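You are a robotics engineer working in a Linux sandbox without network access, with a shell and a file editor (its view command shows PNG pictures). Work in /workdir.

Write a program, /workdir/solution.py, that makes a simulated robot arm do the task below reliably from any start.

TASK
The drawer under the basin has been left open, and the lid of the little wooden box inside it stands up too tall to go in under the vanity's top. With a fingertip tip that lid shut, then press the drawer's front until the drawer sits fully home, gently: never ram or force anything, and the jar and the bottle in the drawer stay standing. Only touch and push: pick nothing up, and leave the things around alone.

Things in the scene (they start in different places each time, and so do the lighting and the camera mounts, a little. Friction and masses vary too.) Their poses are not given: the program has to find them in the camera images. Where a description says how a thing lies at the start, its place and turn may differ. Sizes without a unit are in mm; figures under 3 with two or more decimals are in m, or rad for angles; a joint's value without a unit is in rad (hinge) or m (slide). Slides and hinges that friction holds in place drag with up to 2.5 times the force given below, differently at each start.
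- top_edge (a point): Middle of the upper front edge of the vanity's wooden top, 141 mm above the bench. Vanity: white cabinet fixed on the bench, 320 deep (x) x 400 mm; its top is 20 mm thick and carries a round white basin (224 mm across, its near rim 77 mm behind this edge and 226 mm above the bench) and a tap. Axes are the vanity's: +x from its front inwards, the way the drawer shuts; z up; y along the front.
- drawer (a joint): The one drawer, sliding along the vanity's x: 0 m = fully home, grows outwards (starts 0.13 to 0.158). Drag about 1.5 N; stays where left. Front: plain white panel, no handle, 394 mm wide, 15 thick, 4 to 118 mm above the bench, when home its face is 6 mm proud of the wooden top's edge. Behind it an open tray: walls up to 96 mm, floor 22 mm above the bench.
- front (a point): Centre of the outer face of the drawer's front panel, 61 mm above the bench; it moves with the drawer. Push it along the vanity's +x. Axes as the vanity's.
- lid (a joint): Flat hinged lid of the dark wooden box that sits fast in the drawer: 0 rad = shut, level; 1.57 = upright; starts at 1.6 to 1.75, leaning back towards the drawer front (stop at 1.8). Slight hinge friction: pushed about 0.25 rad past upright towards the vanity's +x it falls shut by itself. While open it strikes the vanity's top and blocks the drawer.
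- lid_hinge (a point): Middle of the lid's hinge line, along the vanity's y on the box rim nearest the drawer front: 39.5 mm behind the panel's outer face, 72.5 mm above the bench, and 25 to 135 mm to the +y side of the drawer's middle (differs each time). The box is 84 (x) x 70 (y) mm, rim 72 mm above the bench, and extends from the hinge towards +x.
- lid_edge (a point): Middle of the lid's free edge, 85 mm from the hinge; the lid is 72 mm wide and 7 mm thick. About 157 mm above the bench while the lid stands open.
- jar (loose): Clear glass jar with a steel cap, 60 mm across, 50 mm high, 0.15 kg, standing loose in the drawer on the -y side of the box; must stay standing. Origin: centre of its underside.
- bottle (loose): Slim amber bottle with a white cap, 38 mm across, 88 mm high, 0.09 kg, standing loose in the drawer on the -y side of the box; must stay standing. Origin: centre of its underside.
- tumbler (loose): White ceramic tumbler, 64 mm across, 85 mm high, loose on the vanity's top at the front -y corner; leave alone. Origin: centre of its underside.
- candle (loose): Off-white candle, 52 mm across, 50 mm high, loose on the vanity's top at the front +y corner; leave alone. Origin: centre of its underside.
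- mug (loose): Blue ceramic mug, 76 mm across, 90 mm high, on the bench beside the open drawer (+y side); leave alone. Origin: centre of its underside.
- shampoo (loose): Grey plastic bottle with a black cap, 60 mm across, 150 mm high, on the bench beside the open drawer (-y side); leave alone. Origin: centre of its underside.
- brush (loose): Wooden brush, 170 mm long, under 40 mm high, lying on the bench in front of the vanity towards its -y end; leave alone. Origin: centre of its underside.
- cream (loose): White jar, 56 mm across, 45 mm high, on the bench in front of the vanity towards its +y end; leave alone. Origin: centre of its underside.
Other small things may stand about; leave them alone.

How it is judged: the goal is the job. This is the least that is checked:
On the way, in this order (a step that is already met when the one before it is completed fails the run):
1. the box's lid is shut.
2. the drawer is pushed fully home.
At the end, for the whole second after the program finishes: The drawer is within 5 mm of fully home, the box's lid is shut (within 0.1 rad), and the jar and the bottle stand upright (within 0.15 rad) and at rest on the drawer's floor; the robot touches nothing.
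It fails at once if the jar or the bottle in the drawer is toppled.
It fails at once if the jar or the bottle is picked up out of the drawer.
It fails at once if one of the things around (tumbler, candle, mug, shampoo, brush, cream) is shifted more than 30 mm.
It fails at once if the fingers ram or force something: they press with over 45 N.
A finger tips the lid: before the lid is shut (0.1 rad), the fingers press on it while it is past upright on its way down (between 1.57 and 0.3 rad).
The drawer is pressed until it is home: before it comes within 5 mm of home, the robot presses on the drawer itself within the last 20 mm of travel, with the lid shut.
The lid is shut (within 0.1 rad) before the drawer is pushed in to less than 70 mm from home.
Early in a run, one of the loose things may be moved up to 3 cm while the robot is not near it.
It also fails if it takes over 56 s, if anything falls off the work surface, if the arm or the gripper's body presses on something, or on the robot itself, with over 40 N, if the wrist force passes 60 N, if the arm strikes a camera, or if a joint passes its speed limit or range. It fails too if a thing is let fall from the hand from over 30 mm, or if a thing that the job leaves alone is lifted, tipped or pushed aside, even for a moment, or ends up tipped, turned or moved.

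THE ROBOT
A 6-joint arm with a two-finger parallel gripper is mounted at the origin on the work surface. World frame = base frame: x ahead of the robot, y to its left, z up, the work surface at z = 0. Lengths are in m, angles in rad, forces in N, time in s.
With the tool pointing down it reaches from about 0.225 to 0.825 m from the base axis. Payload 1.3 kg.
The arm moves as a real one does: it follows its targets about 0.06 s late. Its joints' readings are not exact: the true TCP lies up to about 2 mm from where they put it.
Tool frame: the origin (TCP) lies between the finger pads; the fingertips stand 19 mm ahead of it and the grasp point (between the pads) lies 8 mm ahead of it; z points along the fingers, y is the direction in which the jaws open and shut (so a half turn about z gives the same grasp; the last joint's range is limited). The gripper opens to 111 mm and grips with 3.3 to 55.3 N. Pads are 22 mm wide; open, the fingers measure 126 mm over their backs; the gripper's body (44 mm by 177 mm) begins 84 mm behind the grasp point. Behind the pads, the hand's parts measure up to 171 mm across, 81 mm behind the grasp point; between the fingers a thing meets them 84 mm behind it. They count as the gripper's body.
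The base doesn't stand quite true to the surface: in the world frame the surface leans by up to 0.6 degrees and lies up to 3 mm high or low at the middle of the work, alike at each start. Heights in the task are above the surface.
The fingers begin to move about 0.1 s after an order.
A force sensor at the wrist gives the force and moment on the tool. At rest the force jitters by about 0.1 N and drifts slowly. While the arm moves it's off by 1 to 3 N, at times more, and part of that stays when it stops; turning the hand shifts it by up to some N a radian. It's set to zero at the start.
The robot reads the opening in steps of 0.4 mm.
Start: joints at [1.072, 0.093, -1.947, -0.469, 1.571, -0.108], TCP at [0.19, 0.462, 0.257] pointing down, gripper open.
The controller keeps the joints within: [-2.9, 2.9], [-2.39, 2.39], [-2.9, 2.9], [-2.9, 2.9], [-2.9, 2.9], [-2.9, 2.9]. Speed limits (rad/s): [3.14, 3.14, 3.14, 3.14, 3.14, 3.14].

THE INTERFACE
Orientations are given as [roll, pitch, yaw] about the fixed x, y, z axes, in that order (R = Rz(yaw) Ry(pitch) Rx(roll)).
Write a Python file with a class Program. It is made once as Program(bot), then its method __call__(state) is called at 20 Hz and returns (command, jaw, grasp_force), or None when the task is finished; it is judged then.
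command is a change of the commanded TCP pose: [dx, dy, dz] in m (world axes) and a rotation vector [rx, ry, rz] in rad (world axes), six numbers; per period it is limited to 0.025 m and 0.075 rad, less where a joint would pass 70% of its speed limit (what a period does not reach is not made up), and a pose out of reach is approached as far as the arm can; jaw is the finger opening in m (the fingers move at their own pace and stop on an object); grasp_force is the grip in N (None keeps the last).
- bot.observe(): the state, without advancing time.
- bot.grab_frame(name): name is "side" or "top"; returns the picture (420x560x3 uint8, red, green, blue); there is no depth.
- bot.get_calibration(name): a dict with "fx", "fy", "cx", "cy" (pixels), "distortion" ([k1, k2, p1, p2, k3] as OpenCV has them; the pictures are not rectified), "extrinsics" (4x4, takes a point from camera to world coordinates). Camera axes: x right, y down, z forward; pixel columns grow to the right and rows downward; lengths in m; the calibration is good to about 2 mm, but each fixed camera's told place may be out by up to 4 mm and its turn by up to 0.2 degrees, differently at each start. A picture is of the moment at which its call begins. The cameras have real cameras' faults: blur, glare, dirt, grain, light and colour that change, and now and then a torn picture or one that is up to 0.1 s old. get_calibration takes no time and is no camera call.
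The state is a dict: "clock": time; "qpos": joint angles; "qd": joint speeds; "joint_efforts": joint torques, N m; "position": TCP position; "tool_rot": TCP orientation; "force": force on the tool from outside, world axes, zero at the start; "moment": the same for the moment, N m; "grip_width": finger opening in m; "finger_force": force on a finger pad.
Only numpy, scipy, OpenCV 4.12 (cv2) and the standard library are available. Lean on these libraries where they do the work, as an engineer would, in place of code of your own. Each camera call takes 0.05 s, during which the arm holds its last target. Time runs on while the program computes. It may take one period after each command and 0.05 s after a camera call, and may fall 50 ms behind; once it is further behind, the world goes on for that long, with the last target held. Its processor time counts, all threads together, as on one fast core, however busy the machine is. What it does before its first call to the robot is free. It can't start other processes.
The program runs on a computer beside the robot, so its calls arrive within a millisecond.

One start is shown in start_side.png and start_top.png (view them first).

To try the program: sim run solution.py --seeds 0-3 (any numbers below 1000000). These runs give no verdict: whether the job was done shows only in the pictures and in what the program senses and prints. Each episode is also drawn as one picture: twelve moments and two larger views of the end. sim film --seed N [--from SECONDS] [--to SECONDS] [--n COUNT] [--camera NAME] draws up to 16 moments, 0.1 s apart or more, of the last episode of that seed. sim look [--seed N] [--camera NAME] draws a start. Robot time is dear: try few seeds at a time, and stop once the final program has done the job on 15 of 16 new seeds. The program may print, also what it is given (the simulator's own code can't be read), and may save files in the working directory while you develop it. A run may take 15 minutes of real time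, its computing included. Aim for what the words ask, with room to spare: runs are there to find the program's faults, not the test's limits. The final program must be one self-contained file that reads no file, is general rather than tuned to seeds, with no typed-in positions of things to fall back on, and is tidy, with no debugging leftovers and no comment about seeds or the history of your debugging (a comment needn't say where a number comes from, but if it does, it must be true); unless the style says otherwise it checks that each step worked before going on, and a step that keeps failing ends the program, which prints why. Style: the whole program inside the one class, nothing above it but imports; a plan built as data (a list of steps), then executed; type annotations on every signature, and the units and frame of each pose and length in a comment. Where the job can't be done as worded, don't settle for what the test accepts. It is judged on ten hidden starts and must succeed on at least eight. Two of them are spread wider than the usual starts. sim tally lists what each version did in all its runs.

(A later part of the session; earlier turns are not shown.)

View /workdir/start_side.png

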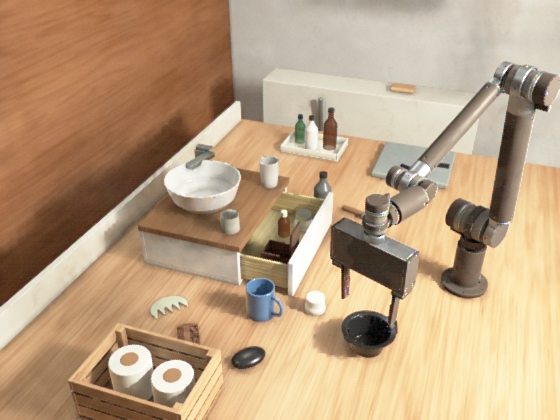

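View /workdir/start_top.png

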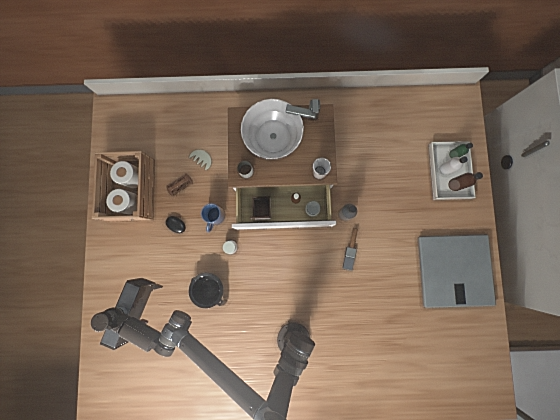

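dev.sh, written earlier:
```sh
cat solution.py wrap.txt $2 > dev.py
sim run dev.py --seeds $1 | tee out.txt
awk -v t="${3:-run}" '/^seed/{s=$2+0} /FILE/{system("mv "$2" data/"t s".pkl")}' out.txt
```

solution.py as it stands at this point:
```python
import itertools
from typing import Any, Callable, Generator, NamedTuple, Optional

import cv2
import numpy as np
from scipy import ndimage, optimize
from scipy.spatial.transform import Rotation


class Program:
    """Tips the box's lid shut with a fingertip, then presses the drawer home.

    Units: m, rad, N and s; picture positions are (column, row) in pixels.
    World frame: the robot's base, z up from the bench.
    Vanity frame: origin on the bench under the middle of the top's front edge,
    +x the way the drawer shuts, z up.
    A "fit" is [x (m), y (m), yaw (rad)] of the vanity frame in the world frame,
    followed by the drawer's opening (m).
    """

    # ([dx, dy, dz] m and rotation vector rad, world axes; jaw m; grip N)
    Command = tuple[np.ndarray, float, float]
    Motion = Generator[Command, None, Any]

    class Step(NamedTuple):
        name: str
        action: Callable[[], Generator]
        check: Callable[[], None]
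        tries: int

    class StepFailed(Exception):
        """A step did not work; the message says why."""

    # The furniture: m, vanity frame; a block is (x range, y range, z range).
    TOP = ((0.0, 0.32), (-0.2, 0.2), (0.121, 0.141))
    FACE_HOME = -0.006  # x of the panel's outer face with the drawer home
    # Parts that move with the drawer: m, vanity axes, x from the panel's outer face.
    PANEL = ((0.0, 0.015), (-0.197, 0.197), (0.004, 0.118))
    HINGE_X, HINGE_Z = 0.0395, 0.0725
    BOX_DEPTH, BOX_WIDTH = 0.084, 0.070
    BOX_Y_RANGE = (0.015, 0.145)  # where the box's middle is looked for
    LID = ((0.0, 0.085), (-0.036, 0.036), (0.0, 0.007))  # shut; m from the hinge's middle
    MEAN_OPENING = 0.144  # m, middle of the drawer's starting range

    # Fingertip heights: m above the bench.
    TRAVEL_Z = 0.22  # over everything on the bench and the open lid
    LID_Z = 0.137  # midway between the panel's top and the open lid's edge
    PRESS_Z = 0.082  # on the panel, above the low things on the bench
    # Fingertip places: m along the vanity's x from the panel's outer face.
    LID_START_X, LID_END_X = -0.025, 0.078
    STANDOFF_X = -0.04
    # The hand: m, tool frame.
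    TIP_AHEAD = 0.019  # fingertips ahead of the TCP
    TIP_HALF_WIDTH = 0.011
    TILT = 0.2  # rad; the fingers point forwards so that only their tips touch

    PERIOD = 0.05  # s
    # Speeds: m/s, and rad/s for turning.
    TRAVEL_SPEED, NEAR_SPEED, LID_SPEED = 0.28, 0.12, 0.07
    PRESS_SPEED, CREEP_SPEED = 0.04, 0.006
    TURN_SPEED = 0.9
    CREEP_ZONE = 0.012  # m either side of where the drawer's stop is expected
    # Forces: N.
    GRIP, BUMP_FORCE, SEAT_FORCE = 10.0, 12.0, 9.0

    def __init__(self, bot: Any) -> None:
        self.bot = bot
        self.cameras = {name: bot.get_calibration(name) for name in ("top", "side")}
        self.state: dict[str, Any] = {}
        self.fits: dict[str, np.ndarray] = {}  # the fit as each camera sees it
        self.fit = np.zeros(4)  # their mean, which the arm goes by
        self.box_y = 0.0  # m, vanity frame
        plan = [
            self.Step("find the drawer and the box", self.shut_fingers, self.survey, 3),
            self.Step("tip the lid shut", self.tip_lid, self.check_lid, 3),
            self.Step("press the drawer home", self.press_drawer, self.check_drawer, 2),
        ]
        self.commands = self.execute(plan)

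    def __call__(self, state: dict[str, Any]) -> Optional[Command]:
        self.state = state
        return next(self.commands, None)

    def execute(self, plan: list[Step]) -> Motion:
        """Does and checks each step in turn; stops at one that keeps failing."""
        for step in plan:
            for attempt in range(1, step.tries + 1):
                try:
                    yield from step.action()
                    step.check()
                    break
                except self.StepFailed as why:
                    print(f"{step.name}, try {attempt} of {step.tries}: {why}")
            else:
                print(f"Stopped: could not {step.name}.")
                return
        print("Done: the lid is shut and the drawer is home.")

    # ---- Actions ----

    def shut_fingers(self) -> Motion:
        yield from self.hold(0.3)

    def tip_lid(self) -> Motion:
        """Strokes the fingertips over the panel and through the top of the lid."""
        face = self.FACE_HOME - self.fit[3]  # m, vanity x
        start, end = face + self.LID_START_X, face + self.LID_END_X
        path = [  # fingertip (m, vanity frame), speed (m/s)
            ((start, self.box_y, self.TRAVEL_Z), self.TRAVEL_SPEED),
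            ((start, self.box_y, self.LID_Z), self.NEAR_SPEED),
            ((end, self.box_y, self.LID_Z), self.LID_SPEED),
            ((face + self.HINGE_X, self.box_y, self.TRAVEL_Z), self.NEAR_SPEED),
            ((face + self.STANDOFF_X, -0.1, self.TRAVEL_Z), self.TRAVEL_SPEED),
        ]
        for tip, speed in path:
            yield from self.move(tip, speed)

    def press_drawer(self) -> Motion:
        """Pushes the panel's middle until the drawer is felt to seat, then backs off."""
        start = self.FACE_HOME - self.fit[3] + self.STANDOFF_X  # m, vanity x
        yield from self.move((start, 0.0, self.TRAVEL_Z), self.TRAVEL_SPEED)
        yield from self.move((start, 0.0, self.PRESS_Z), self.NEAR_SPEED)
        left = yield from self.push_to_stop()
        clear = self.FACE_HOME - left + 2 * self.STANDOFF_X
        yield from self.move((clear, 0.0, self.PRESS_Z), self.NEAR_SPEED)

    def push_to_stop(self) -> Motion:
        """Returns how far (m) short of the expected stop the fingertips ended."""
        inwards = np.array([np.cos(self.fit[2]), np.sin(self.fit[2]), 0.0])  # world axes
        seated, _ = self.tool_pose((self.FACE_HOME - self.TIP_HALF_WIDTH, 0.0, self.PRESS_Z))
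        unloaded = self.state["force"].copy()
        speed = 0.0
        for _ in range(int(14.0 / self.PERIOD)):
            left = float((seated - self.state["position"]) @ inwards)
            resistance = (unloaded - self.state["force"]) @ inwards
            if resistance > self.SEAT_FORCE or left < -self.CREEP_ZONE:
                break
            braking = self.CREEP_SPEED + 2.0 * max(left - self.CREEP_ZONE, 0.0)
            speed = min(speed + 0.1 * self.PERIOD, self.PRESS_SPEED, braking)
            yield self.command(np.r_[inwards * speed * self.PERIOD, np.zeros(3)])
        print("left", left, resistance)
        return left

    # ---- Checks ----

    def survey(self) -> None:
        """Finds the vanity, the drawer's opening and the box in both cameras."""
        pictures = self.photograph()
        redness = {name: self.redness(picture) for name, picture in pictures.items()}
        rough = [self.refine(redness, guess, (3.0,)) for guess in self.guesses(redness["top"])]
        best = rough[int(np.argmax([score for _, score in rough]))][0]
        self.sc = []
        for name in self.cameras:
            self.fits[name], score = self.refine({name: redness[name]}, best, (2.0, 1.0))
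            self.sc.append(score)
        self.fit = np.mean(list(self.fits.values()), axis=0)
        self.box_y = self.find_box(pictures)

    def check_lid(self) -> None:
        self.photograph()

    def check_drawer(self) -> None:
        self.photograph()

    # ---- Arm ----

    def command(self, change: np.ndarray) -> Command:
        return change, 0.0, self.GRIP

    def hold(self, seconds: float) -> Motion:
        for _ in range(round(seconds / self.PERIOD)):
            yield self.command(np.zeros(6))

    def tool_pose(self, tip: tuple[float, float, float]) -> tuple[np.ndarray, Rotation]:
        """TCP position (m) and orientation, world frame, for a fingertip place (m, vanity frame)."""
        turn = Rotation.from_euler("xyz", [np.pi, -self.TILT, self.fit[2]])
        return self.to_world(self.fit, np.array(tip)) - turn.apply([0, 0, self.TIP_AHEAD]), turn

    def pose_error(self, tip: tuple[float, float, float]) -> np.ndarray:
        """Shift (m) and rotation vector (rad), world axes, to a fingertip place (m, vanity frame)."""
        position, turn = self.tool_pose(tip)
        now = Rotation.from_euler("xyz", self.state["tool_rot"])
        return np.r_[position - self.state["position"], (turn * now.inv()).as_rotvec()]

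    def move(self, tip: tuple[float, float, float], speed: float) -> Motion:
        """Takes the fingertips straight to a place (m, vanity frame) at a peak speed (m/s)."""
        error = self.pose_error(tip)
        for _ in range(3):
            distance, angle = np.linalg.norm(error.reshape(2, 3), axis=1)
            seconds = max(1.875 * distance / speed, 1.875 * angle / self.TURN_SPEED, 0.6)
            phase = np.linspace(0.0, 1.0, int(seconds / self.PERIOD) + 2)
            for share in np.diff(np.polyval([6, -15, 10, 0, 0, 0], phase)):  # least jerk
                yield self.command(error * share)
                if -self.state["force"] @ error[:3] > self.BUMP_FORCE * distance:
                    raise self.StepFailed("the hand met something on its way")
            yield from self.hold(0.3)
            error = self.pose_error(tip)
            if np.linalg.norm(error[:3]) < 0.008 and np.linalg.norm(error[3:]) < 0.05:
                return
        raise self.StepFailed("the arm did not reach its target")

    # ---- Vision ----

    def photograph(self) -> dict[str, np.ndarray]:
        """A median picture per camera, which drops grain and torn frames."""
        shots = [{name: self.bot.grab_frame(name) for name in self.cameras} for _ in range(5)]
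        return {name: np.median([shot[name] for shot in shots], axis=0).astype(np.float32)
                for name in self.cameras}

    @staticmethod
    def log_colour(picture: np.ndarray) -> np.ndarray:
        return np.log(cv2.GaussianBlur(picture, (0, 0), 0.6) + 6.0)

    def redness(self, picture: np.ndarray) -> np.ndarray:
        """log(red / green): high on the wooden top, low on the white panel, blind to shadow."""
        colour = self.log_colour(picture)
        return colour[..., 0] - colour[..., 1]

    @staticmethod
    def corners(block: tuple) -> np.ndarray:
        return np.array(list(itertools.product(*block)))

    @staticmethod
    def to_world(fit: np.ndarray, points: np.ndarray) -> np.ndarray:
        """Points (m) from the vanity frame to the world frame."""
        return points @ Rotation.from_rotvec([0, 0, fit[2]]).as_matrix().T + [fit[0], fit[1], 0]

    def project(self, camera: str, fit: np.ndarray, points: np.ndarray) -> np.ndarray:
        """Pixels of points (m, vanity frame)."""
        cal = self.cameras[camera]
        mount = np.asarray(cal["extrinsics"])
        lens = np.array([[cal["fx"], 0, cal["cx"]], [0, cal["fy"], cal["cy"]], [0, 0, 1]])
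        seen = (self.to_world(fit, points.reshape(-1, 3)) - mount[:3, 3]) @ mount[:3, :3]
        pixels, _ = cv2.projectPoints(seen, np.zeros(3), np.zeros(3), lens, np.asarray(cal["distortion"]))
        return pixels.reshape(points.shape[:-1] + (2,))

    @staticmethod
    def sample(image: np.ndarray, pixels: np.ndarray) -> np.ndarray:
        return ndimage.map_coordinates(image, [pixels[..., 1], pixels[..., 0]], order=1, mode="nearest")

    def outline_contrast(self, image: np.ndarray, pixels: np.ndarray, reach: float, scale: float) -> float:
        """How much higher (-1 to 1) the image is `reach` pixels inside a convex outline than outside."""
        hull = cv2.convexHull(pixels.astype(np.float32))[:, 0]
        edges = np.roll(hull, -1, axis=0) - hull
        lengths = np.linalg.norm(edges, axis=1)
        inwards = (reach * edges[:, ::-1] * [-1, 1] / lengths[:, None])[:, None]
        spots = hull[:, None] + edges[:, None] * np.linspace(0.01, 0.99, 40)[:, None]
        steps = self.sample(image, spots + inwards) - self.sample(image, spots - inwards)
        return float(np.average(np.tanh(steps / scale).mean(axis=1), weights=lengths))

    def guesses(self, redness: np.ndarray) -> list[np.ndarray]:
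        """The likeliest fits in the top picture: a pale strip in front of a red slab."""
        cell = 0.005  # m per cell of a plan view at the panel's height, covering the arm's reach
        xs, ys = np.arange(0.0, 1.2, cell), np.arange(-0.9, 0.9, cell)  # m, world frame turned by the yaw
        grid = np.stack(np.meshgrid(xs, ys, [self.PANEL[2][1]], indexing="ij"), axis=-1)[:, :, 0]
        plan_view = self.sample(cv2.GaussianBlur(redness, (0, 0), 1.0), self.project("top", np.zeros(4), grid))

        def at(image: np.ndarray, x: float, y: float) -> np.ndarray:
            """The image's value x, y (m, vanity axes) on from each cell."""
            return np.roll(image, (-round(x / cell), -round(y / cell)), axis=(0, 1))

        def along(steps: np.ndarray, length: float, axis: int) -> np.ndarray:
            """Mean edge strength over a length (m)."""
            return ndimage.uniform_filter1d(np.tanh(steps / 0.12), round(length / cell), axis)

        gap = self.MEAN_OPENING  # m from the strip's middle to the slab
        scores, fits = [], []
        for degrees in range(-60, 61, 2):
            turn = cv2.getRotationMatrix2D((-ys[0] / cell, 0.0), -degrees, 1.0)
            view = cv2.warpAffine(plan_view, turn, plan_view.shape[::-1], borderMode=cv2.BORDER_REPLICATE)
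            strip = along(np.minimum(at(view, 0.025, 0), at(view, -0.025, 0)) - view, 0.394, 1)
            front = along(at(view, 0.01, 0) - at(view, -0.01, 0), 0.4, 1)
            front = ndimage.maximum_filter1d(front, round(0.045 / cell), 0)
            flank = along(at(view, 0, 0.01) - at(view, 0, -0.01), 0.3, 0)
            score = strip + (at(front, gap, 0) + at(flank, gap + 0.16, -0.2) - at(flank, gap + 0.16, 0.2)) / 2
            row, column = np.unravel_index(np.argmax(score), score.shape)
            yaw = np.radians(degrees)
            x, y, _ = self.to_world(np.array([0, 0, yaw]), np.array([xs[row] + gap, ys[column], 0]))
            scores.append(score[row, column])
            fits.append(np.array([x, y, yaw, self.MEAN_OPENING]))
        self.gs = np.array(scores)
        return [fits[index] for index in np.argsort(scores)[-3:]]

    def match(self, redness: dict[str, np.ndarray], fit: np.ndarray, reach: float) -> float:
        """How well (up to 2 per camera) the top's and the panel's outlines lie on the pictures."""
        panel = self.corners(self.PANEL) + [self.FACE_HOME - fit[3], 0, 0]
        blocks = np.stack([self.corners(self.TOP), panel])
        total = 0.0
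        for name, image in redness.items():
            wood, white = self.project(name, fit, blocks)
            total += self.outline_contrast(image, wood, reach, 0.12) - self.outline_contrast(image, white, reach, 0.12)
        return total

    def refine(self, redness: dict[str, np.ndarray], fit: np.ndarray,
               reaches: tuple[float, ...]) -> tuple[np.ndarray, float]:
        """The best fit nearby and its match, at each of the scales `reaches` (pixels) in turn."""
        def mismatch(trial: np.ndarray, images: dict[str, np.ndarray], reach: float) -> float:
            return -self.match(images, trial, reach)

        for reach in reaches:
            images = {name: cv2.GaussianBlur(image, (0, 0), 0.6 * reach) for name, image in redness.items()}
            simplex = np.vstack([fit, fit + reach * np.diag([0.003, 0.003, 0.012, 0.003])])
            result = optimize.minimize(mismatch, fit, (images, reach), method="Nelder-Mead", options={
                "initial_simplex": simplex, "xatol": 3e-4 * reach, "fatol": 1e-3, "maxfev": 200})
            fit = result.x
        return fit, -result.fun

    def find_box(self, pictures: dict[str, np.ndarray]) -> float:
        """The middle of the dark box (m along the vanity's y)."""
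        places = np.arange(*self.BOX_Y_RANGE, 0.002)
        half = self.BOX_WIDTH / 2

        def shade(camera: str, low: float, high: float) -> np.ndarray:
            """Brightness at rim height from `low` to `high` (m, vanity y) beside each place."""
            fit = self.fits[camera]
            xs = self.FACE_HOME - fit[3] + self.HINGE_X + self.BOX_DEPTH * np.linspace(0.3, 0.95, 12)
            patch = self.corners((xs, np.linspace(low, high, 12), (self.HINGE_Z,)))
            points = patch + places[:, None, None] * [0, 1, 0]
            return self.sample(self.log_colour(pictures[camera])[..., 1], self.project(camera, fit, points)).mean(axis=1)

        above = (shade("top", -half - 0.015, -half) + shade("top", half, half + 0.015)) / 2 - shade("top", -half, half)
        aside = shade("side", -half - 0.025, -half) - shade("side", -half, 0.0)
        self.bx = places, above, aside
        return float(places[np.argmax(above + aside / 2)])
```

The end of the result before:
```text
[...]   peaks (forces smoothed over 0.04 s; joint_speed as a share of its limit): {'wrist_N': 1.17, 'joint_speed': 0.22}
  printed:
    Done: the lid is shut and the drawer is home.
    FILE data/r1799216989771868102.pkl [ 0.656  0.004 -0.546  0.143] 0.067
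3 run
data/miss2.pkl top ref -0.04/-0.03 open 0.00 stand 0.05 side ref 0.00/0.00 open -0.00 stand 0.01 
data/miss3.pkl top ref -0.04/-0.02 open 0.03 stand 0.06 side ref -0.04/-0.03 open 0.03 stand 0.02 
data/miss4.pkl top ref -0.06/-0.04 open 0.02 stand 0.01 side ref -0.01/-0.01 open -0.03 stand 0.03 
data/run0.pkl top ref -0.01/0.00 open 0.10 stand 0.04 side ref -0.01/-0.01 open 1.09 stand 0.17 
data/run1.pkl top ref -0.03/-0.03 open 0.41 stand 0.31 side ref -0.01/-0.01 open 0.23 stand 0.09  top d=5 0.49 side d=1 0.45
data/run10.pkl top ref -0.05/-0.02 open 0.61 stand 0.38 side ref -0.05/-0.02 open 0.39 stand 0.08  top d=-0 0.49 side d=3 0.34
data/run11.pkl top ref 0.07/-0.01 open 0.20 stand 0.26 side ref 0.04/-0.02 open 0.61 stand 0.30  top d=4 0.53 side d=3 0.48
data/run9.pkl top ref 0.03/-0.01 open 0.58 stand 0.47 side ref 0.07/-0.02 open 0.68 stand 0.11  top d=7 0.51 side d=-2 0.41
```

```bash
cd /workdir; python3 - <<'E'
s=open('solution.py').read()
def between(a,b,new):
    global s
    i=s.index(a);j=s.index(b,i);s=s[:i]+new+s[j:]
def rep(a,b):
    global s
    assert s.count(a)==1,a
    s=s.replace(a,b)
between('    def __init__','    def __call__','''    def __init__(self, bot: Any) -> None:
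        self.bot = bot
        self.cameras = {name: bot.get_calibration(name) for name in ("top", "side")}
        self.state: dict[str, Any] = {}
        self.first_pictures: dict[str, np.ndarray] = {}  # taken with the lid open
        self.fits: dict[str, np.ndarray] = {}  # the fit as each camera sees it
        self.fit = np.zeros(4)  # their mean, which the arm goes by
        self.box_y = 0.0  # middle of the box: m, vanity frame
        self.stop_gap: Optional[float] = None  # m short of home at which the drawer was felt to stop
        self.commands = self.execute(self.build_plan())

''')
rep('''    def execute(''','''    def build_plan(self) -> list[Step]:
        return [
            self.Step("shut the fingers", self.shut_fingers, self.check_fingers, 3),
            self.Step("find the drawer and the box", self.survey, self.check_survey, 3),
            self.Step("tip the lid shut", self.tip_lid, self.check_lid, 3),
            self.Step("press the drawer home", self.press_drawer, self.check_drawer, 2),
        ]

    def execute(''')
between('    def shut_fingers','    def tip_lid','''    def shut_fingers(self) -> Motion:
        """Waits for the fingers, which every command shuts, to form one fingertip."""
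        yield from self.hold(1.2)

    def survey(self) -> Motion:
        """Finds the vanity, the drawer's opening and the box in both cameras."""
        yield from self.hold(0.2)
        self.first_pictures = self.photograph()
        self.fits = self.find_vanity(self.first_pictures)
        self.fit = np.mean(list(self.fits.values()), axis=0)
        self.box_y = self.find_box(self.first_pictures)

''')
rep('''through the top of the lid."""''','''through the lid, then clears the cameras' view."""''')
rep("STANDOFF_X, -0.1, self","STANDOFF_X, self.ASIDE_Y, self")
rep("    STANDOFF_X = -0.04\n","    STANDOFF_X = -0.04\n    ASIDE_Y = -0.1  # m, vanity frame: here the hand hides the box from neither camera\n")
between('        left = yield from self.push_to_stop()','    # ---- Arm','''        gap, stopped = yield from self.push_to_stop()
        self.stop_gap = gap if stopped else None
        clear = self.FACE_HOME - gap + 2 * self.STANDOFF_X  # m, vanity x
        yield from self.move((clear, 0.0, self.PRESS_Z), self.NEAR_SPEED)

    def push_to_stop(self) -> Motion:
        """Returns how far (m) short of home the push ended, and whether a steady force ended it."""
        inwards = np.array([np.cos(self.fit[2]), np.sin(self.fit[2]), 0.0])  # world axes
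        seated, _ = self.tool_pose((self.FACE_HOME - self.TIP_HALF_WIDTH, 0.0, self.PRESS_Z))  # m, world
        unloaded = self.state["force"].copy()
        speed, firm_readings = 0.0, 0
        for _ in range(round(self.PUSH_TIMEOUT / self.PERIOD)):
            gap = float((seated - self.state["position"]) @ inwards)
            if (unloaded - self.state["force"]) @ inwards > self.SEAT_FORCE:
                speed, firm_readings = 0.0, firm_readings + 1
            else:
                braking = self.CREEP_SPEED + self.BRAKING_RATE * max(gap - self.CREEP_ZONE, 0.0)
                speed = min(speed + self.PRESS_ACCELERATION * self.PERIOD, self.PRESS_SPEED, braking)
                firm_readings = 0
            if firm_readings == 3:
                return gap, True
            if gap < -2 * self.CREEP_ZONE:
                break
            yield self.command(np.r_[inwards * speed * self.PERIOD, np.zeros(3)])
        return gap, False

    # ---- Checks ----

    def check_fingers(self) -> None:
        if self.state["grip_width"] > 0.004:  # m
            raise self.StepFailed("the fingers are still open")

    def check_survey(self) -> None:
        apart = np.linalg.norm(self.fits["top"][:2] - self.fits["side"][:2])  # m
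        if apart > 0.03:
            raise self.StepFailed(f"the cameras disagree on the vanity's place by {apart * 1000:.0f} mm")

    def check_lid(self) -> None:
        """A shut lid is lighter than the box's inside, which it now covers."""
        xs = self.HINGE_X + self.BOX_DEPTH * np.linspace(0.3, 0.9, 10)  # m from the panel's face
        # m from the box's middle; the drawer's wall can hide the +y half from the side camera.
        ys = {"top": np.linspace(-0.027, 0.027, 10), "side": np.linspace(-0.027, 0.0, 10)}
        lighter = 0.0
        for name, picture in self.photograph().items():
            fit = self.fits[name]
            change = (self.log_colour(picture) - self.log_colour(self.first_pictures[name])).mean(axis=2)
            mouth = self.lattice((self.FACE_HOME - fit[3] + xs, self.box_y + ys[name], (self.HINGE_Z,)))
            lighter += self.sample(change, self.project(name, fit, mouth)).mean() - np.median(change)
        if lighter < self.MIN_LID_CHANGE:
            raise self.StepFailed("the box still looks open")

    def check_drawer(self) -> None:
        """The drawer has to be both seen at home and felt to stop there."""
        self.fit[3] = self.find_opening(self.photograph())
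        if self.fit[3] > self.CREEP_ZONE:
            raise self.StepFailed(f"the drawer looks {self.fit[3] * 1000:.0f} mm open")
        if self.stop_gap is None:
            raise self.StepFailed("the drawer's stop was not felt")
        if self.stop_gap > self.CREEP_ZONE:
            raise self.StepFailed(f"the drawer is blocked {self.stop_gap * 1000:.0f} mm from home")

''')
rep("        self.gs = np.array(scores)\n","")
rep('''        self.bx = places, above, aside
        return float(places[np.argmax(above + aside / 2)])
''','''        darkness = above + aside / 2
        if darkness.max() < self.MIN_BOX_DARKNESS:
            raise self.StepFailed("no dark box is seen in the drawer")
        return float(places[np.argmax(darkness)])
''')
rep('''    def find_box(''','''    def find_vanity(self, pictures: dict[str, np.ndarray]) -> dict[str, np.ndarray]:
        """The fit per camera; a camera with a poor view takes the other's."""
        redness = {name: self.redness(picture) for name, picture in pictures.items()}
        rough = [self.refine(redness, guess, (3.0,)) for guess in self.guesses(redness["top"])]
        best, _ = rough[int(np.argmax([score for _, score in rough]))]
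        fine = {name: self.refine({name: image}, best, (2.0, 1.0)) for name, image in redness.items()}
        good = [fit for fit, score in fine.values() if score > self.MIN_MATCH]
        if not good:
            raise self.StepFailed("neither camera shows the vanity with its drawer open")
        return {name: fit if score > self.MIN_MATCH else good[0] for name, (fit, score) in fine.items()}

    def find_opening(self, pictures: dict[str, np.ndarray]) -> float:
        """The drawer's opening (m), the vanity's place being known."""
        openings = np.arange(0.0, 0.17, 0.002)
        scores = np.zeros_like(openings)
        for name, picture in pictures.items():
            redness = {name: self.redness(picture)}
            scores += [self.match(redness, np.r_[self.fits[name][:3], opening], 1.5) for opening in openings]
        return float(openings[np.argmax(scores)])

    def find_box(''')
rep('''    LID = ((0.0, 0.085), (-0.036, 0.036), (0.0, 0.007))  # shut; m from the hinge's middle\n''','')
between('    PRESS_SPEED, CREEP','    def __init__','''    PRESS_SPEED, CREEP_SPEED = 0.03, 0.006
    TURN_SPEED = 0.9
    PRESS_ACCELERATION = 0.1  # m/s^2
    BRAKING_RATE = 2.0  # m/s allowed per m still to go before the creep zone
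    CREEP_ZONE = 0.012  # m before home; covers the cameras' and the arm's errors
    PUSH_TIMEOUT = 16.0  # s
    # Forces: N.
    GRIP, BUMP_FORCE, SEAT_FORCE = 10.0, 12.0, 8.0

    # Picture measures, without unit.
    REDNESS_STEP = 0.12  # a clear edge in log(red / green)
    MIN_MATCH, MIN_BOX_DARKNESS, MIN_LID_CHANGE = 0.5, 0.2, 0.18

''')
s=s.replace("steps / 0.12","steps / self.REDNESS_STEP").replace("steps / scale","steps / self.REDNESS_STEP").replace(", reach: float, scale: float",", reach: float").replace("reach, 0.12)","reach)")
rep('''    def corners(block: tuple) -> np.ndarray:
        return np.array(list(itertools.product(*block)))''','''    def lattice(values: tuple) -> np.ndarray:
        """Every point made of the given x, y and z values; of a block, its corners."""
        return np.array(list(itertools.product(*values)))''')
s=s.replace("self.corners(","self.lattice(")
rep('''            return self.sample(self.log_colour(pictures[camera])[..., 1], self.project(camera, fit, points)).mean(axis=1)
''','''            green = self.log_colour(pictures[camera])[..., 1]
            return self.sample(green, self.project(camera, fit, points)).mean(axis=1)
''')
rep('''        aside = shade("side", -half - 0.025, -half) - shade("side", -half, 0.0)''','''        aside = shade("side", -half - 0.025, -half) - shade("side", -half, 0.0)  # the far rim only''')
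rep("< 0.05:\n","< 0.05:  # m, rad\n")
open('solution.py','w').write(s)
E
sed -i 's/round(s.box_y,3))/round(s.box_y,3),s.stop_gap)/' wrap.txt; sed -i 's/p.corners/p.lattice/g' lidm.py
cat > miss1.txt <<'E'
_B2=Program
class Program(_B2):
    LID_Z=0.19
    def check_lid(s):
        s.LID_Z=_B2.LID_Z;super().check_lid()
E
bash dev.sh 4 miss1.txt retry; bash dev.sh 8; sim film --seed 8 --from 7.5 --to 10.5 --n 12 --camera side
```

```text
seed 4: ran (38.97 s, 0.62 s of it while the program computed)
  peaks (forces smoothed over 0.04 s; joint_speed as a share of its limit): {'wrist_N': 9.35, 'joint_speed': 0.22}
  printed:
    tip the lid shut, try 1 of 3: the box still looks open
    Done: the lid is shut and the drawer is home.
    FILE data/r1799217324411235732.pkl [ 0.656  0.004 -0.545  0.   ] 0.067 -0.0049875621534626715
seed 4 drawn, picture: /workdir/pics/film_25_4.png
1 run
seed 8: ran (30.42 s, 0.42 s of it while the program computed)
  peaks (forces smoothed over 0.04 s; joint_speed as a share of its limit): {'wrist_N': 11.79, 'joint_speed': 0.27}
  printed:
    Done: the lid is shut and the drawer is home.
    FILE data/r1799217360722566473.pkl [0.691 0.024 0.046 0.   ] 0.073 -0.005659970948922587
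seed 8 drawn, picture: /workdir/pics/film_26_8.png
1 run
picture: /workdir/pics/part_0_8.png
```

View /workdir/pics/part_0_8.png

```bash
cd /workdir; cat solution.py; awk 'length>120' solution.py
```

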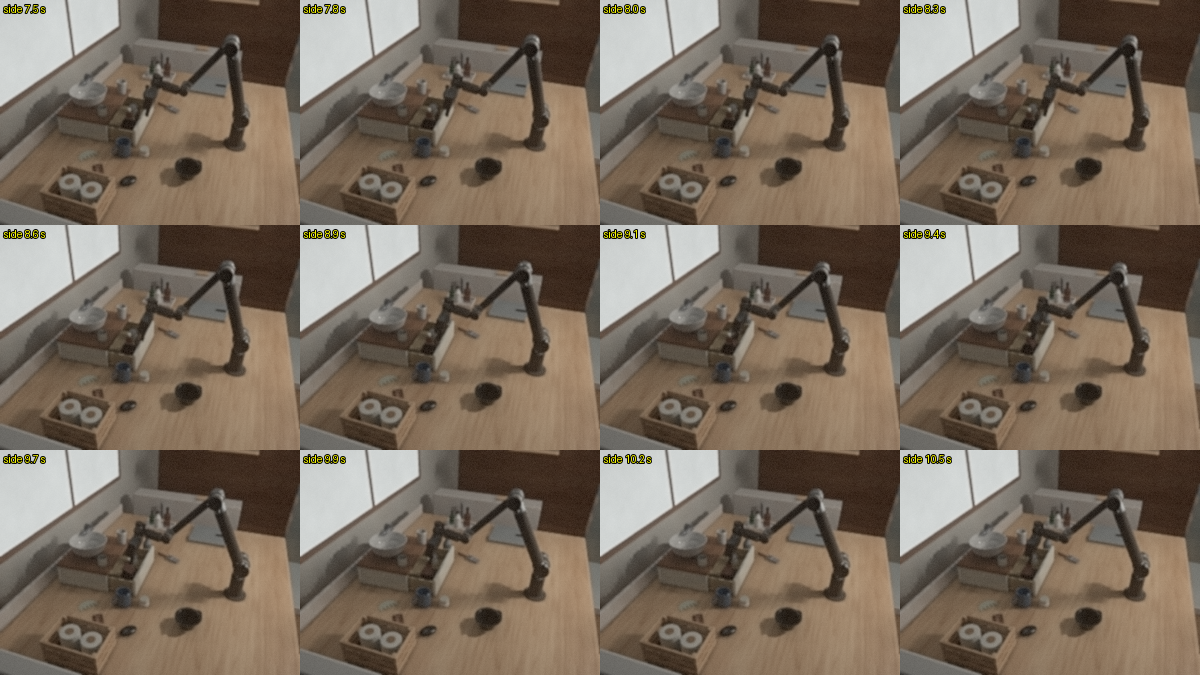

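```text
import itertools
from typing import Any, Callable, Generator, NamedTuple, Optional

import cv2
import numpy as np
from scipy import ndimage, optimize
from scipy.spatial.transform import Rotation


class Program:
    """Tips the box's lid shut with a fingertip, then presses the drawer home.

    Units: m, rad, N and s; picture positions are (column, row) in pixels.
    World frame: the robot's base, z up from the bench.
    Vanity frame: origin on the bench under the middle of the top's front edge,
    +x the way the drawer shuts, z up.
    A "fit" is [x (m), y (m), yaw (rad)] of the vanity frame in the world frame,
    followed by the drawer's opening (m).
    """

    # ([dx, dy, dz] m and rotation vector rad, world axes; jaw m; grip N)
    Command = tuple[np.ndarray, float, float]
    Motion = Generator[Command, None, Any]

    class Step(NamedTuple):
        name: str
        action: Callable[[], Generator]
        check: Callable[[], None]
        tries: int

    class StepFailed(Exception):
        """A step did not work; the message says why."""

    # The furniture: m, vanity frame; a block is (x range, y range, z range).
    TOP = ((0.0, 0.32), (-0.2, 0.2), (0.121, 0.141))
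    FACE_HOME = -0.006  # x of the panel's outer face with the drawer home
    # Parts that move with the drawer: m, vanity axes, x from the panel's outer face.
    PANEL = ((0.0, 0.015), (-0.197, 0.197), (0.004, 0.118))
    HINGE_X, HINGE_Z = 0.0395, 0.0725
    BOX_DEPTH, BOX_WIDTH = 0.084, 0.070
    BOX_Y_RANGE = (0.015, 0.145)  # where the box's middle is looked for
    MEAN_OPENING = 0.144  # m, middle of the drawer's starting range

    # Fingertip heights: m above the bench.
    TRAVEL_Z = 0.22  # over everything on the bench and the open lid
    LID_Z = 0.137  # midway between the panel's top and the open lid's edge
    PRESS_Z = 0.082  # on the panel, above the low things on the bench
    # Fingertip places: m along the vanity's x from the panel's outer face.
    LID_START_X, LID_END_X = -0.025, 0.078
    STANDOFF_X = -0.04
    ASIDE_Y = -0.1  # m, vanity frame: here the hand hides the box from neither camera
    # The hand: m, tool frame.
    TIP_AHEAD = 0.019  # fingertips ahead of the TCP
    TIP_HALF_WIDTH = 0.011
    TILT = 0.2  # rad; the fingers point forwards so that only their tips touch

    PERIOD = 0.05  # s
    # Speeds: m/s, and rad/s for turning.
    TRAVEL_SPEED, NEAR_SPEED, LID_SPEED = 0.28, 0.12, 0.07
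    PRESS_SPEED, CREEP_SPEED = 0.03, 0.006
    TURN_SPEED = 0.9
    PRESS_ACCELERATION = 0.1  # m/s^2
    BRAKING_RATE = 2.0  # m/s allowed per m still to go before the creep zone
    CREEP_ZONE = 0.012  # m before home; covers the cameras' and the arm's errors
    PUSH_TIMEOUT = 16.0  # s
    # Forces: N.
    GRIP, BUMP_FORCE, SEAT_FORCE = 10.0, 12.0, 8.0

    # Picture measures, without unit.
    REDNESS_STEP = 0.12  # a clear edge in log(red / green)
    MIN_MATCH, MIN_BOX_DARKNESS, MIN_LID_CHANGE = 0.5, 0.2, 0.18

    def __init__(self, bot: Any) -> None:
        self.bot = bot
        self.cameras = {name: bot.get_calibration(name) for name in ("top", "side")}
        self.state: dict[str, Any] = {}
        self.first_pictures: dict[str, np.ndarray] = {}  # taken with the lid open
        self.fits: dict[str, np.ndarray] = {}  # the fit as each camera sees it
        self.fit = np.zeros(4)  # their mean, which the arm goes by
        self.box_y = 0.0  # middle of the box: m, vanity frame
        self.stop_gap: Optional[float] = None  # m short of home at which the drawer was felt to stop
        self.commands = self.execute(self.build_plan())

    def __call__(self, state: dict[str, Any]) -> Optional[Command]:
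        self.state = state
        return next(self.commands, None)

    def build_plan(self) -> list[Step]:
        return [
            self.Step("shut the fingers", self.shut_fingers, self.check_fingers, 3),
            self.Step("find the drawer and the box", self.survey, self.check_survey, 3),
            self.Step("tip the lid shut", self.tip_lid, self.check_lid, 3),
            self.Step("press the drawer home", self.press_drawer, self.check_drawer, 2),
        ]

    def execute(self, plan: list[Step]) -> Motion:
        """Does and checks each step in turn; stops at one that keeps failing."""
        for step in plan:
            for attempt in range(1, step.tries + 1):
                try:
                    yield from step.action()
                    step.check()
                    break
                except self.StepFailed as why:
                    print(f"{step.name}, try {attempt} of {step.tries}: {why}")
            else:
                print(f"Stopped: could not {step.name}.")
                return
        print("Done: the lid is shut and the drawer is home.")

    # ---- Actions ----

    def shut_fingers(self) -> Motion:
        """Waits for the fingers, which every command shuts, to form one fingertip."""
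        yield from self.hold(1.2)

    def survey(self) -> Motion:
        """Finds the vanity, the drawer's opening and the box in both cameras."""
        yield from self.hold(0.2)
        self.first_pictures = self.photograph()
        self.fits = self.find_vanity(self.first_pictures)
        self.fit = np.mean(list(self.fits.values()), axis=0)
        self.box_y = self.find_box(self.first_pictures)

    def tip_lid(self) -> Motion:
        """Strokes the fingertips over the panel and through the lid, then clears the cameras' view."""
        face = self.FACE_HOME - self.fit[3]  # m, vanity x
        start, end = face + self.LID_START_X, face + self.LID_END_X
        path = [  # fingertip (m, vanity frame), speed (m/s)
            ((start, self.box_y, self.TRAVEL_Z), self.TRAVEL_SPEED),
            ((start, self.box_y, self.LID_Z), self.NEAR_SPEED),
            ((end, self.box_y, self.LID_Z), self.LID_SPEED),
            ((face + self.HINGE_X, self.box_y, self.TRAVEL_Z), self.NEAR_SPEED),
            ((face + self.STANDOFF_X, self.ASIDE_Y, self.TRAVEL_Z), self.TRAVEL_SPEED),
        ]
        for tip, speed in path:
            yield from self.move(tip, speed)

    def press_drawer(self) -> Motion:
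        """Pushes the panel's middle until the drawer is felt to seat, then backs off."""
        start = self.FACE_HOME - self.fit[3] + self.STANDOFF_X  # m, vanity x
        yield from self.move((start, 0.0, self.TRAVEL_Z), self.TRAVEL_SPEED)
        yield from self.move((start, 0.0, self.PRESS_Z), self.NEAR_SPEED)
        gap, stopped = yield from self.push_to_stop()
        self.stop_gap = gap if stopped else None
        clear = self.FACE_HOME - gap + 2 * self.STANDOFF_X  # m, vanity x
        yield from self.move((clear, 0.0, self.PRESS_Z), self.NEAR_SPEED)

    def push_to_stop(self) -> Motion:
        """Returns how far (m) short of home the push ended, and whether a steady force ended it."""
        inwards = np.array([np.cos(self.fit[2]), np.sin(self.fit[2]), 0.0])  # world axes
        seated, _ = self.tool_pose((self.FACE_HOME - self.TIP_HALF_WIDTH, 0.0, self.PRESS_Z))  # m, world
        unloaded = self.state["force"].copy()
        speed, firm_readings = 0.0, 0
        for _ in range(round(self.PUSH_TIMEOUT / self.PERIOD)):
            gap = float((seated - self.state["position"]) @ inwards)
            if (unloaded - self.state["force"]) @ inwards > self.SEAT_FORCE:
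                speed, firm_readings = 0.0, firm_readings + 1
            else:
                braking = self.CREEP_SPEED + self.BRAKING_RATE * max(gap - self.CREEP_ZONE, 0.0)
                speed = min(speed + self.PRESS_ACCELERATION * self.PERIOD, self.PRESS_SPEED, braking)
                firm_readings = 0
            if firm_readings == 3:
                return gap, True
            if gap < -2 * self.CREEP_ZONE:
                break
            yield self.command(np.r_[inwards * speed * self.PERIOD, np.zeros(3)])
        return gap, False

    # ---- Checks ----

    def check_fingers(self) -> None:
        if self.state["grip_width"] > 0.004:  # m
            raise self.StepFailed("the fingers are still open")

    def check_survey(self) -> None:
        apart = np.linalg.norm(self.fits["top"][:2] - self.fits["side"][:2])  # m
        if apart > 0.03:
            raise self.StepFailed(f"the cameras disagree on the vanity's place by {apart * 1000:.0f} mm")

    def check_lid(self) -> None:
        """A shut lid is lighter than the box's inside, which it now covers."""
        xs = self.HINGE_X + self.BOX_DEPTH * np.linspace(0.3, 0.9, 10)  # m from the panel's face
        # m from the box's middle; the drawer's wall can hide the +y half from the side camera.
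        ys = {"top": np.linspace(-0.027, 0.027, 10), "side": np.linspace(-0.027, 0.0, 10)}
        lighter = 0.0
        for name, picture in self.photograph().items():
            fit = self.fits[name]
            change = (self.log_colour(picture) - self.log_colour(self.first_pictures[name])).mean(axis=2)
            mouth = self.lattice((self.FACE_HOME - fit[3] + xs, self.box_y + ys[name], (self.HINGE_Z,)))
            lighter += self.sample(change, self.project(name, fit, mouth)).mean() - np.median(change)
        if lighter < self.MIN_LID_CHANGE:
            raise self.StepFailed("the box still looks open")

    def check_drawer(self) -> None:
        """The drawer has to be both seen at home and felt to stop there."""
        self.fit[3] = self.find_opening(self.photograph())
        if self.fit[3] > self.CREEP_ZONE:
            raise self.StepFailed(f"the drawer looks {self.fit[3] * 1000:.0f} mm open")
        if self.stop_gap is None:
            raise self.StepFailed("the drawer's stop was not felt")
        if self.stop_gap > self.CREEP_ZONE:
            raise self.StepFailed(f"the drawer is blocked {self.stop_gap * 1000:.0f} mm from home")

    # ---- Arm ----

    def command(self, change: np.ndarray) -> Command:
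        return change, 0.0, self.GRIP

    def hold(self, seconds: float) -> Motion:
        for _ in range(round(seconds / self.PERIOD)):
            yield self.command(np.zeros(6))

    def tool_pose(self, tip: tuple[float, float, float]) -> tuple[np.ndarray, Rotation]:
        """TCP position (m) and orientation, world frame, for a fingertip place (m, vanity frame)."""
        turn = Rotation.from_euler("xyz", [np.pi, -self.TILT, self.fit[2]])
        return self.to_world(self.fit, np.array(tip)) - turn.apply([0, 0, self.TIP_AHEAD]), turn

    def pose_error(self, tip: tuple[float, float, float]) -> np.ndarray:
        """Shift (m) and rotation vector (rad), world axes, to a fingertip place (m, vanity frame)."""
        position, turn = self.tool_pose(tip)
        now = Rotation.from_euler("xyz", self.state["tool_rot"])
        return np.r_[position - self.state["position"], (turn * now.inv()).as_rotvec()]

    def move(self, tip: tuple[float, float, float], speed: float) -> Motion:
        """Takes the fingertips straight to a place (m, vanity frame) at a peak speed (m/s)."""
        error = self.pose_error(tip)
        for _ in range(3):
            distance, angle = np.linalg.norm(error.reshape(2, 3), axis=1)
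            seconds = max(1.875 * distance / speed, 1.875 * angle / self.TURN_SPEED, 0.6)
            phase = np.linspace(0.0, 1.0, int(seconds / self.PERIOD) + 2)
            for share in np.diff(np.polyval([6, -15, 10, 0, 0, 0], phase)):  # least jerk
                yield self.command(error * share)
                if -self.state["force"] @ error[:3] > self.BUMP_FORCE * distance:
                    raise self.StepFailed("the hand met something on its way")
            yield from self.hold(0.3)
            error = self.pose_error(tip)
            if np.linalg.norm(error[:3]) < 0.008 and np.linalg.norm(error[3:]) < 0.05:  # m, rad
                return
        raise self.StepFailed("the arm did not reach its target")

    # ---- Vision ----

    def photograph(self) -> dict[str, np.ndarray]:
        """A median picture per camera, which drops grain and torn frames."""
        shots = [{name: self.bot.grab_frame(name) for name in self.cameras} for _ in range(5)]
        return {name: np.median([shot[name] for shot in shots], axis=0).astype(np.float32)
                for name in self.cameras}

    @staticmethod
    def log_colour(picture: np.ndarray) -> np.ndarray:
        return np.log(cv2.GaussianBlur(picture, (0, 0), 0.6) + 6.0)

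    def redness(self, picture: np.ndarray) -> np.ndarray:
        """log(red / green): high on the wooden top, low on the white panel, blind to shadow."""
        colour = self.log_colour(picture)
        return colour[..., 0] - colour[..., 1]

    @staticmethod
    def lattice(values: tuple) -> np.ndarray:
        """Every point made of the given x, y and z values; of a block, its corners."""
        return np.array(list(itertools.product(*values)))

    @staticmethod
    def to_world(fit: np.ndarray, points: np.ndarray) -> np.ndarray:
        """Points (m) from the vanity frame to the world frame."""
        return points @ Rotation.from_rotvec([0, 0, fit[2]]).as_matrix().T + [fit[0], fit[1], 0]

    def project(self, camera: str, fit: np.ndarray, points: np.ndarray) -> np.ndarray:
        """Pixels of points (m, vanity frame)."""
        cal = self.cameras[camera]
        mount = np.asarray(cal["extrinsics"])
        lens = np.array([[cal["fx"], 0, cal["cx"]], [0, cal["fy"], cal["cy"]], [0, 0, 1]])
        seen = (self.to_world(fit, points.reshape(-1, 3)) - mount[:3, 3]) @ mount[:3, :3]
        pixels, _ = cv2.projectPoints(seen, np.zeros(3), np.zeros(3), lens, np.asarray(cal["distortion"]))
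        return pixels.reshape(points.shape[:-1] + (2,))

    @staticmethod
    def sample(image: np.ndarray, pixels: np.ndarray) -> np.ndarray:
        return ndimage.map_coordinates(image, [pixels[..., 1], pixels[..., 0]], order=1, mode="nearest")

    def outline_contrast(self, image: np.ndarray, pixels: np.ndarray, reach: float) -> float:
        """How much higher (-1 to 1) the image is `reach` pixels inside a convex outline than outside."""
        hull = cv2.convexHull(pixels.astype(np.float32))[:, 0]
        edges = np.roll(hull, -1, axis=0) - hull
        lengths = np.linalg.norm(edges, axis=1)
        inwards = (reach * edges[:, ::-1] * [-1, 1] / lengths[:, None])[:, None]
        spots = hull[:, None] + edges[:, None] * np.linspace(0.01, 0.99, 40)[:, None]
        steps = self.sample(image, spots + inwards) - self.sample(image, spots - inwards)
        return float(np.average(np.tanh(steps / self.REDNESS_STEP).mean(axis=1), weights=lengths))

    def guesses(self, redness: np.ndarray) -> list[np.ndarray]:
        """The likeliest fits in the top picture: a pale strip in front of a red slab."""
        cell = 0.005  # m per cell of a plan view at the panel's height, covering the arm's reach
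        xs, ys = np.arange(0.0, 1.2, cell), np.arange(-0.9, 0.9, cell)  # m, world frame turned by the yaw
        grid = np.stack(np.meshgrid(xs, ys, [self.PANEL[2][1]], indexing="ij"), axis=-1)[:, :, 0]
        plan_view = self.sample(cv2.GaussianBlur(redness, (0, 0), 1.0), self.project("top", np.zeros(4), grid))

        def at(image: np.ndarray, x: float, y: float) -> np.ndarray:
            """The image's value x, y (m, vanity axes) on from each cell."""
            return np.roll(image, (-round(x / cell), -round(y / cell)), axis=(0, 1))

        def along(steps: np.ndarray, length: float, axis: int) -> np.ndarray:
            """Mean edge strength over a length (m)."""
            return ndimage.uniform_filter1d(np.tanh(steps / self.REDNESS_STEP), round(length / cell), axis)

        gap = self.MEAN_OPENING  # m from the strip's middle to the slab
        scores, fits = [], []
        for degrees in range(-60, 61, 2):
            turn = cv2.getRotationMatrix2D((-ys[0] / cell, 0.0), -degrees, 1.0)
            view = cv2.warpAffine(plan_view, turn, plan_view.shape[::-1], borderMode=cv2.BORDER_REPLICATE)
            strip = along(np.minimum(at(view, 0.025, 0), at(view, -0.025, 0)) - view, 0.394, 1)
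            front = along(at(view, 0.01, 0) - at(view, -0.01, 0), 0.4, 1)
            front = ndimage.maximum_filter1d(front, round(0.045 / cell), 0)
            flank = along(at(view, 0, 0.01) - at(view, 0, -0.01), 0.3, 0)
            score = strip + (at(front, gap, 0) + at(flank, gap + 0.16, -0.2) - at(flank, gap + 0.16, 0.2)) / 2
            row, column = np.unravel_index(np.argmax(score), score.shape)
            yaw = np.radians(degrees)
            x, y, _ = self.to_world(np.array([0, 0, yaw]), np.array([xs[row] + gap, ys[column], 0]))
            scores.append(score[row, column])
            fits.append(np.array([x, y, yaw, self.MEAN_OPENING]))
        return [fits[index] for index in np.argsort(scores)[-3:]]

    def match(self, redness: dict[str, np.ndarray], fit: np.ndarray, reach: float) -> float:
        """How well (up to 2 per camera) the top's and the panel's outlines lie on the pictures."""
        panel = self.lattice(self.PANEL) + [self.FACE_HOME - fit[3], 0, 0]
        blocks = np.stack([self.lattice(self.TOP), panel])
        total = 0.0
        for name, image in redness.items():
            wood, white = self.project(name, fit, blocks)
            total += self.outline_contrast(image, wood, reach) - self.outline_contrast(image, white, reach)
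        return total

    def refine(self, redness: dict[str, np.ndarray], fit: np.ndarray,
               reaches: tuple[float, ...]) -> tuple[np.ndarray, float]:
        """The best fit nearby and its match, at each of the scales `reaches` (pixels) in turn."""
        def mismatch(trial: np.ndarray, images: dict[str, np.ndarray], reach: float) -> float:
            return -self.match(images, trial, reach)

        for reach in reaches:
            images = {name: cv2.GaussianBlur(image, (0, 0), 0.6 * reach) for name, image in redness.items()}
            simplex = np.vstack([fit, fit + reach * np.diag([0.003, 0.003, 0.012, 0.003])])
            result = optimize.minimize(mismatch, fit, (images, reach), method="Nelder-Mead", options={
                "initial_simplex": simplex, "xatol": 3e-4 * reach, "fatol": 1e-3, "maxfev": 200})
            fit = result.x
        return fit, -result.fun

    def find_vanity(self, pictures: dict[str, np.ndarray]) -> dict[str, np.ndarray]:
        """The fit per camera; a camera with a poor view takes the other's."""
        redness = {name: self.redness(picture) for name, picture in pictures.items()}
        rough = [self.refine(redness, guess, (3.0,)) for guess in self.guesses(redness["top"])]
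        best, _ = rough[int(np.argmax([score for _, score in rough]))]
        fine = {name: self.refine({name: image}, best, (2.0, 1.0)) for name, image in redness.items()}
        good = [fit for fit, score in fine.values() if score > self.MIN_MATCH]
        if not good:
            raise self.StepFailed("neither camera shows the vanity with its drawer open")
        return {name: fit if score > self.MIN_MATCH else good[0] for name, (fit, score) in fine.items()}

    def find_opening(self, pictures: dict[str, np.ndarray]) -> float:
        """The drawer's opening (m), the vanity's place being known."""
        openings = np.arange(0.0, 0.17, 0.002)
        scores = np.zeros_like(openings)
        for name, picture in pictures.items():
            redness = {name: self.redness(picture)}
            scores += [self.match(redness, np.r_[self.fits[name][:3], opening], 1.5) for opening in openings]
        return float(openings[np.argmax(scores)])

    def find_box(self, pictures: dict[str, np.ndarray]) -> float:
        """The middle of the dark box (m along the vanity's y)."""
        places = np.arange(*self.BOX_Y_RANGE, 0.002)
        half = self.BOX_WIDTH / 2

        def shade(camera: str, low: float, high: float) -> np.ndarray:
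            """Brightness at rim height from `low` to `high` (m, vanity y) beside each place."""
            fit = self.fits[camera]
            xs = self.FACE_HOME - fit[3] + self.HINGE_X + self.BOX_DEPTH * np.linspace(0.3, 0.95, 12)
            patch = self.lattice((xs, np.linspace(low, high, 12), (self.HINGE_Z,)))
            points = patch + places[:, None, None] * [0, 1, 0]
            green = self.log_colour(pictures[camera])[..., 1]
            return self.sample(green, self.project(camera, fit, points)).mean(axis=1)

        above = (shade("top", -half - 0.015, -half) + shade("top", half, half + 0.015)) / 2 - shade("top", -half, half)
        aside = shade("side", -half - 0.025, -half) - shade("side", -half, 0.0)  # the far rim only
        darkness = above + aside / 2
        if darkness.max() < self.MIN_BOX_DARKNESS:
            raise self.StepFailed("no dark box is seen in the drawer")
        return float(places[np.argmax(darkness)])
```

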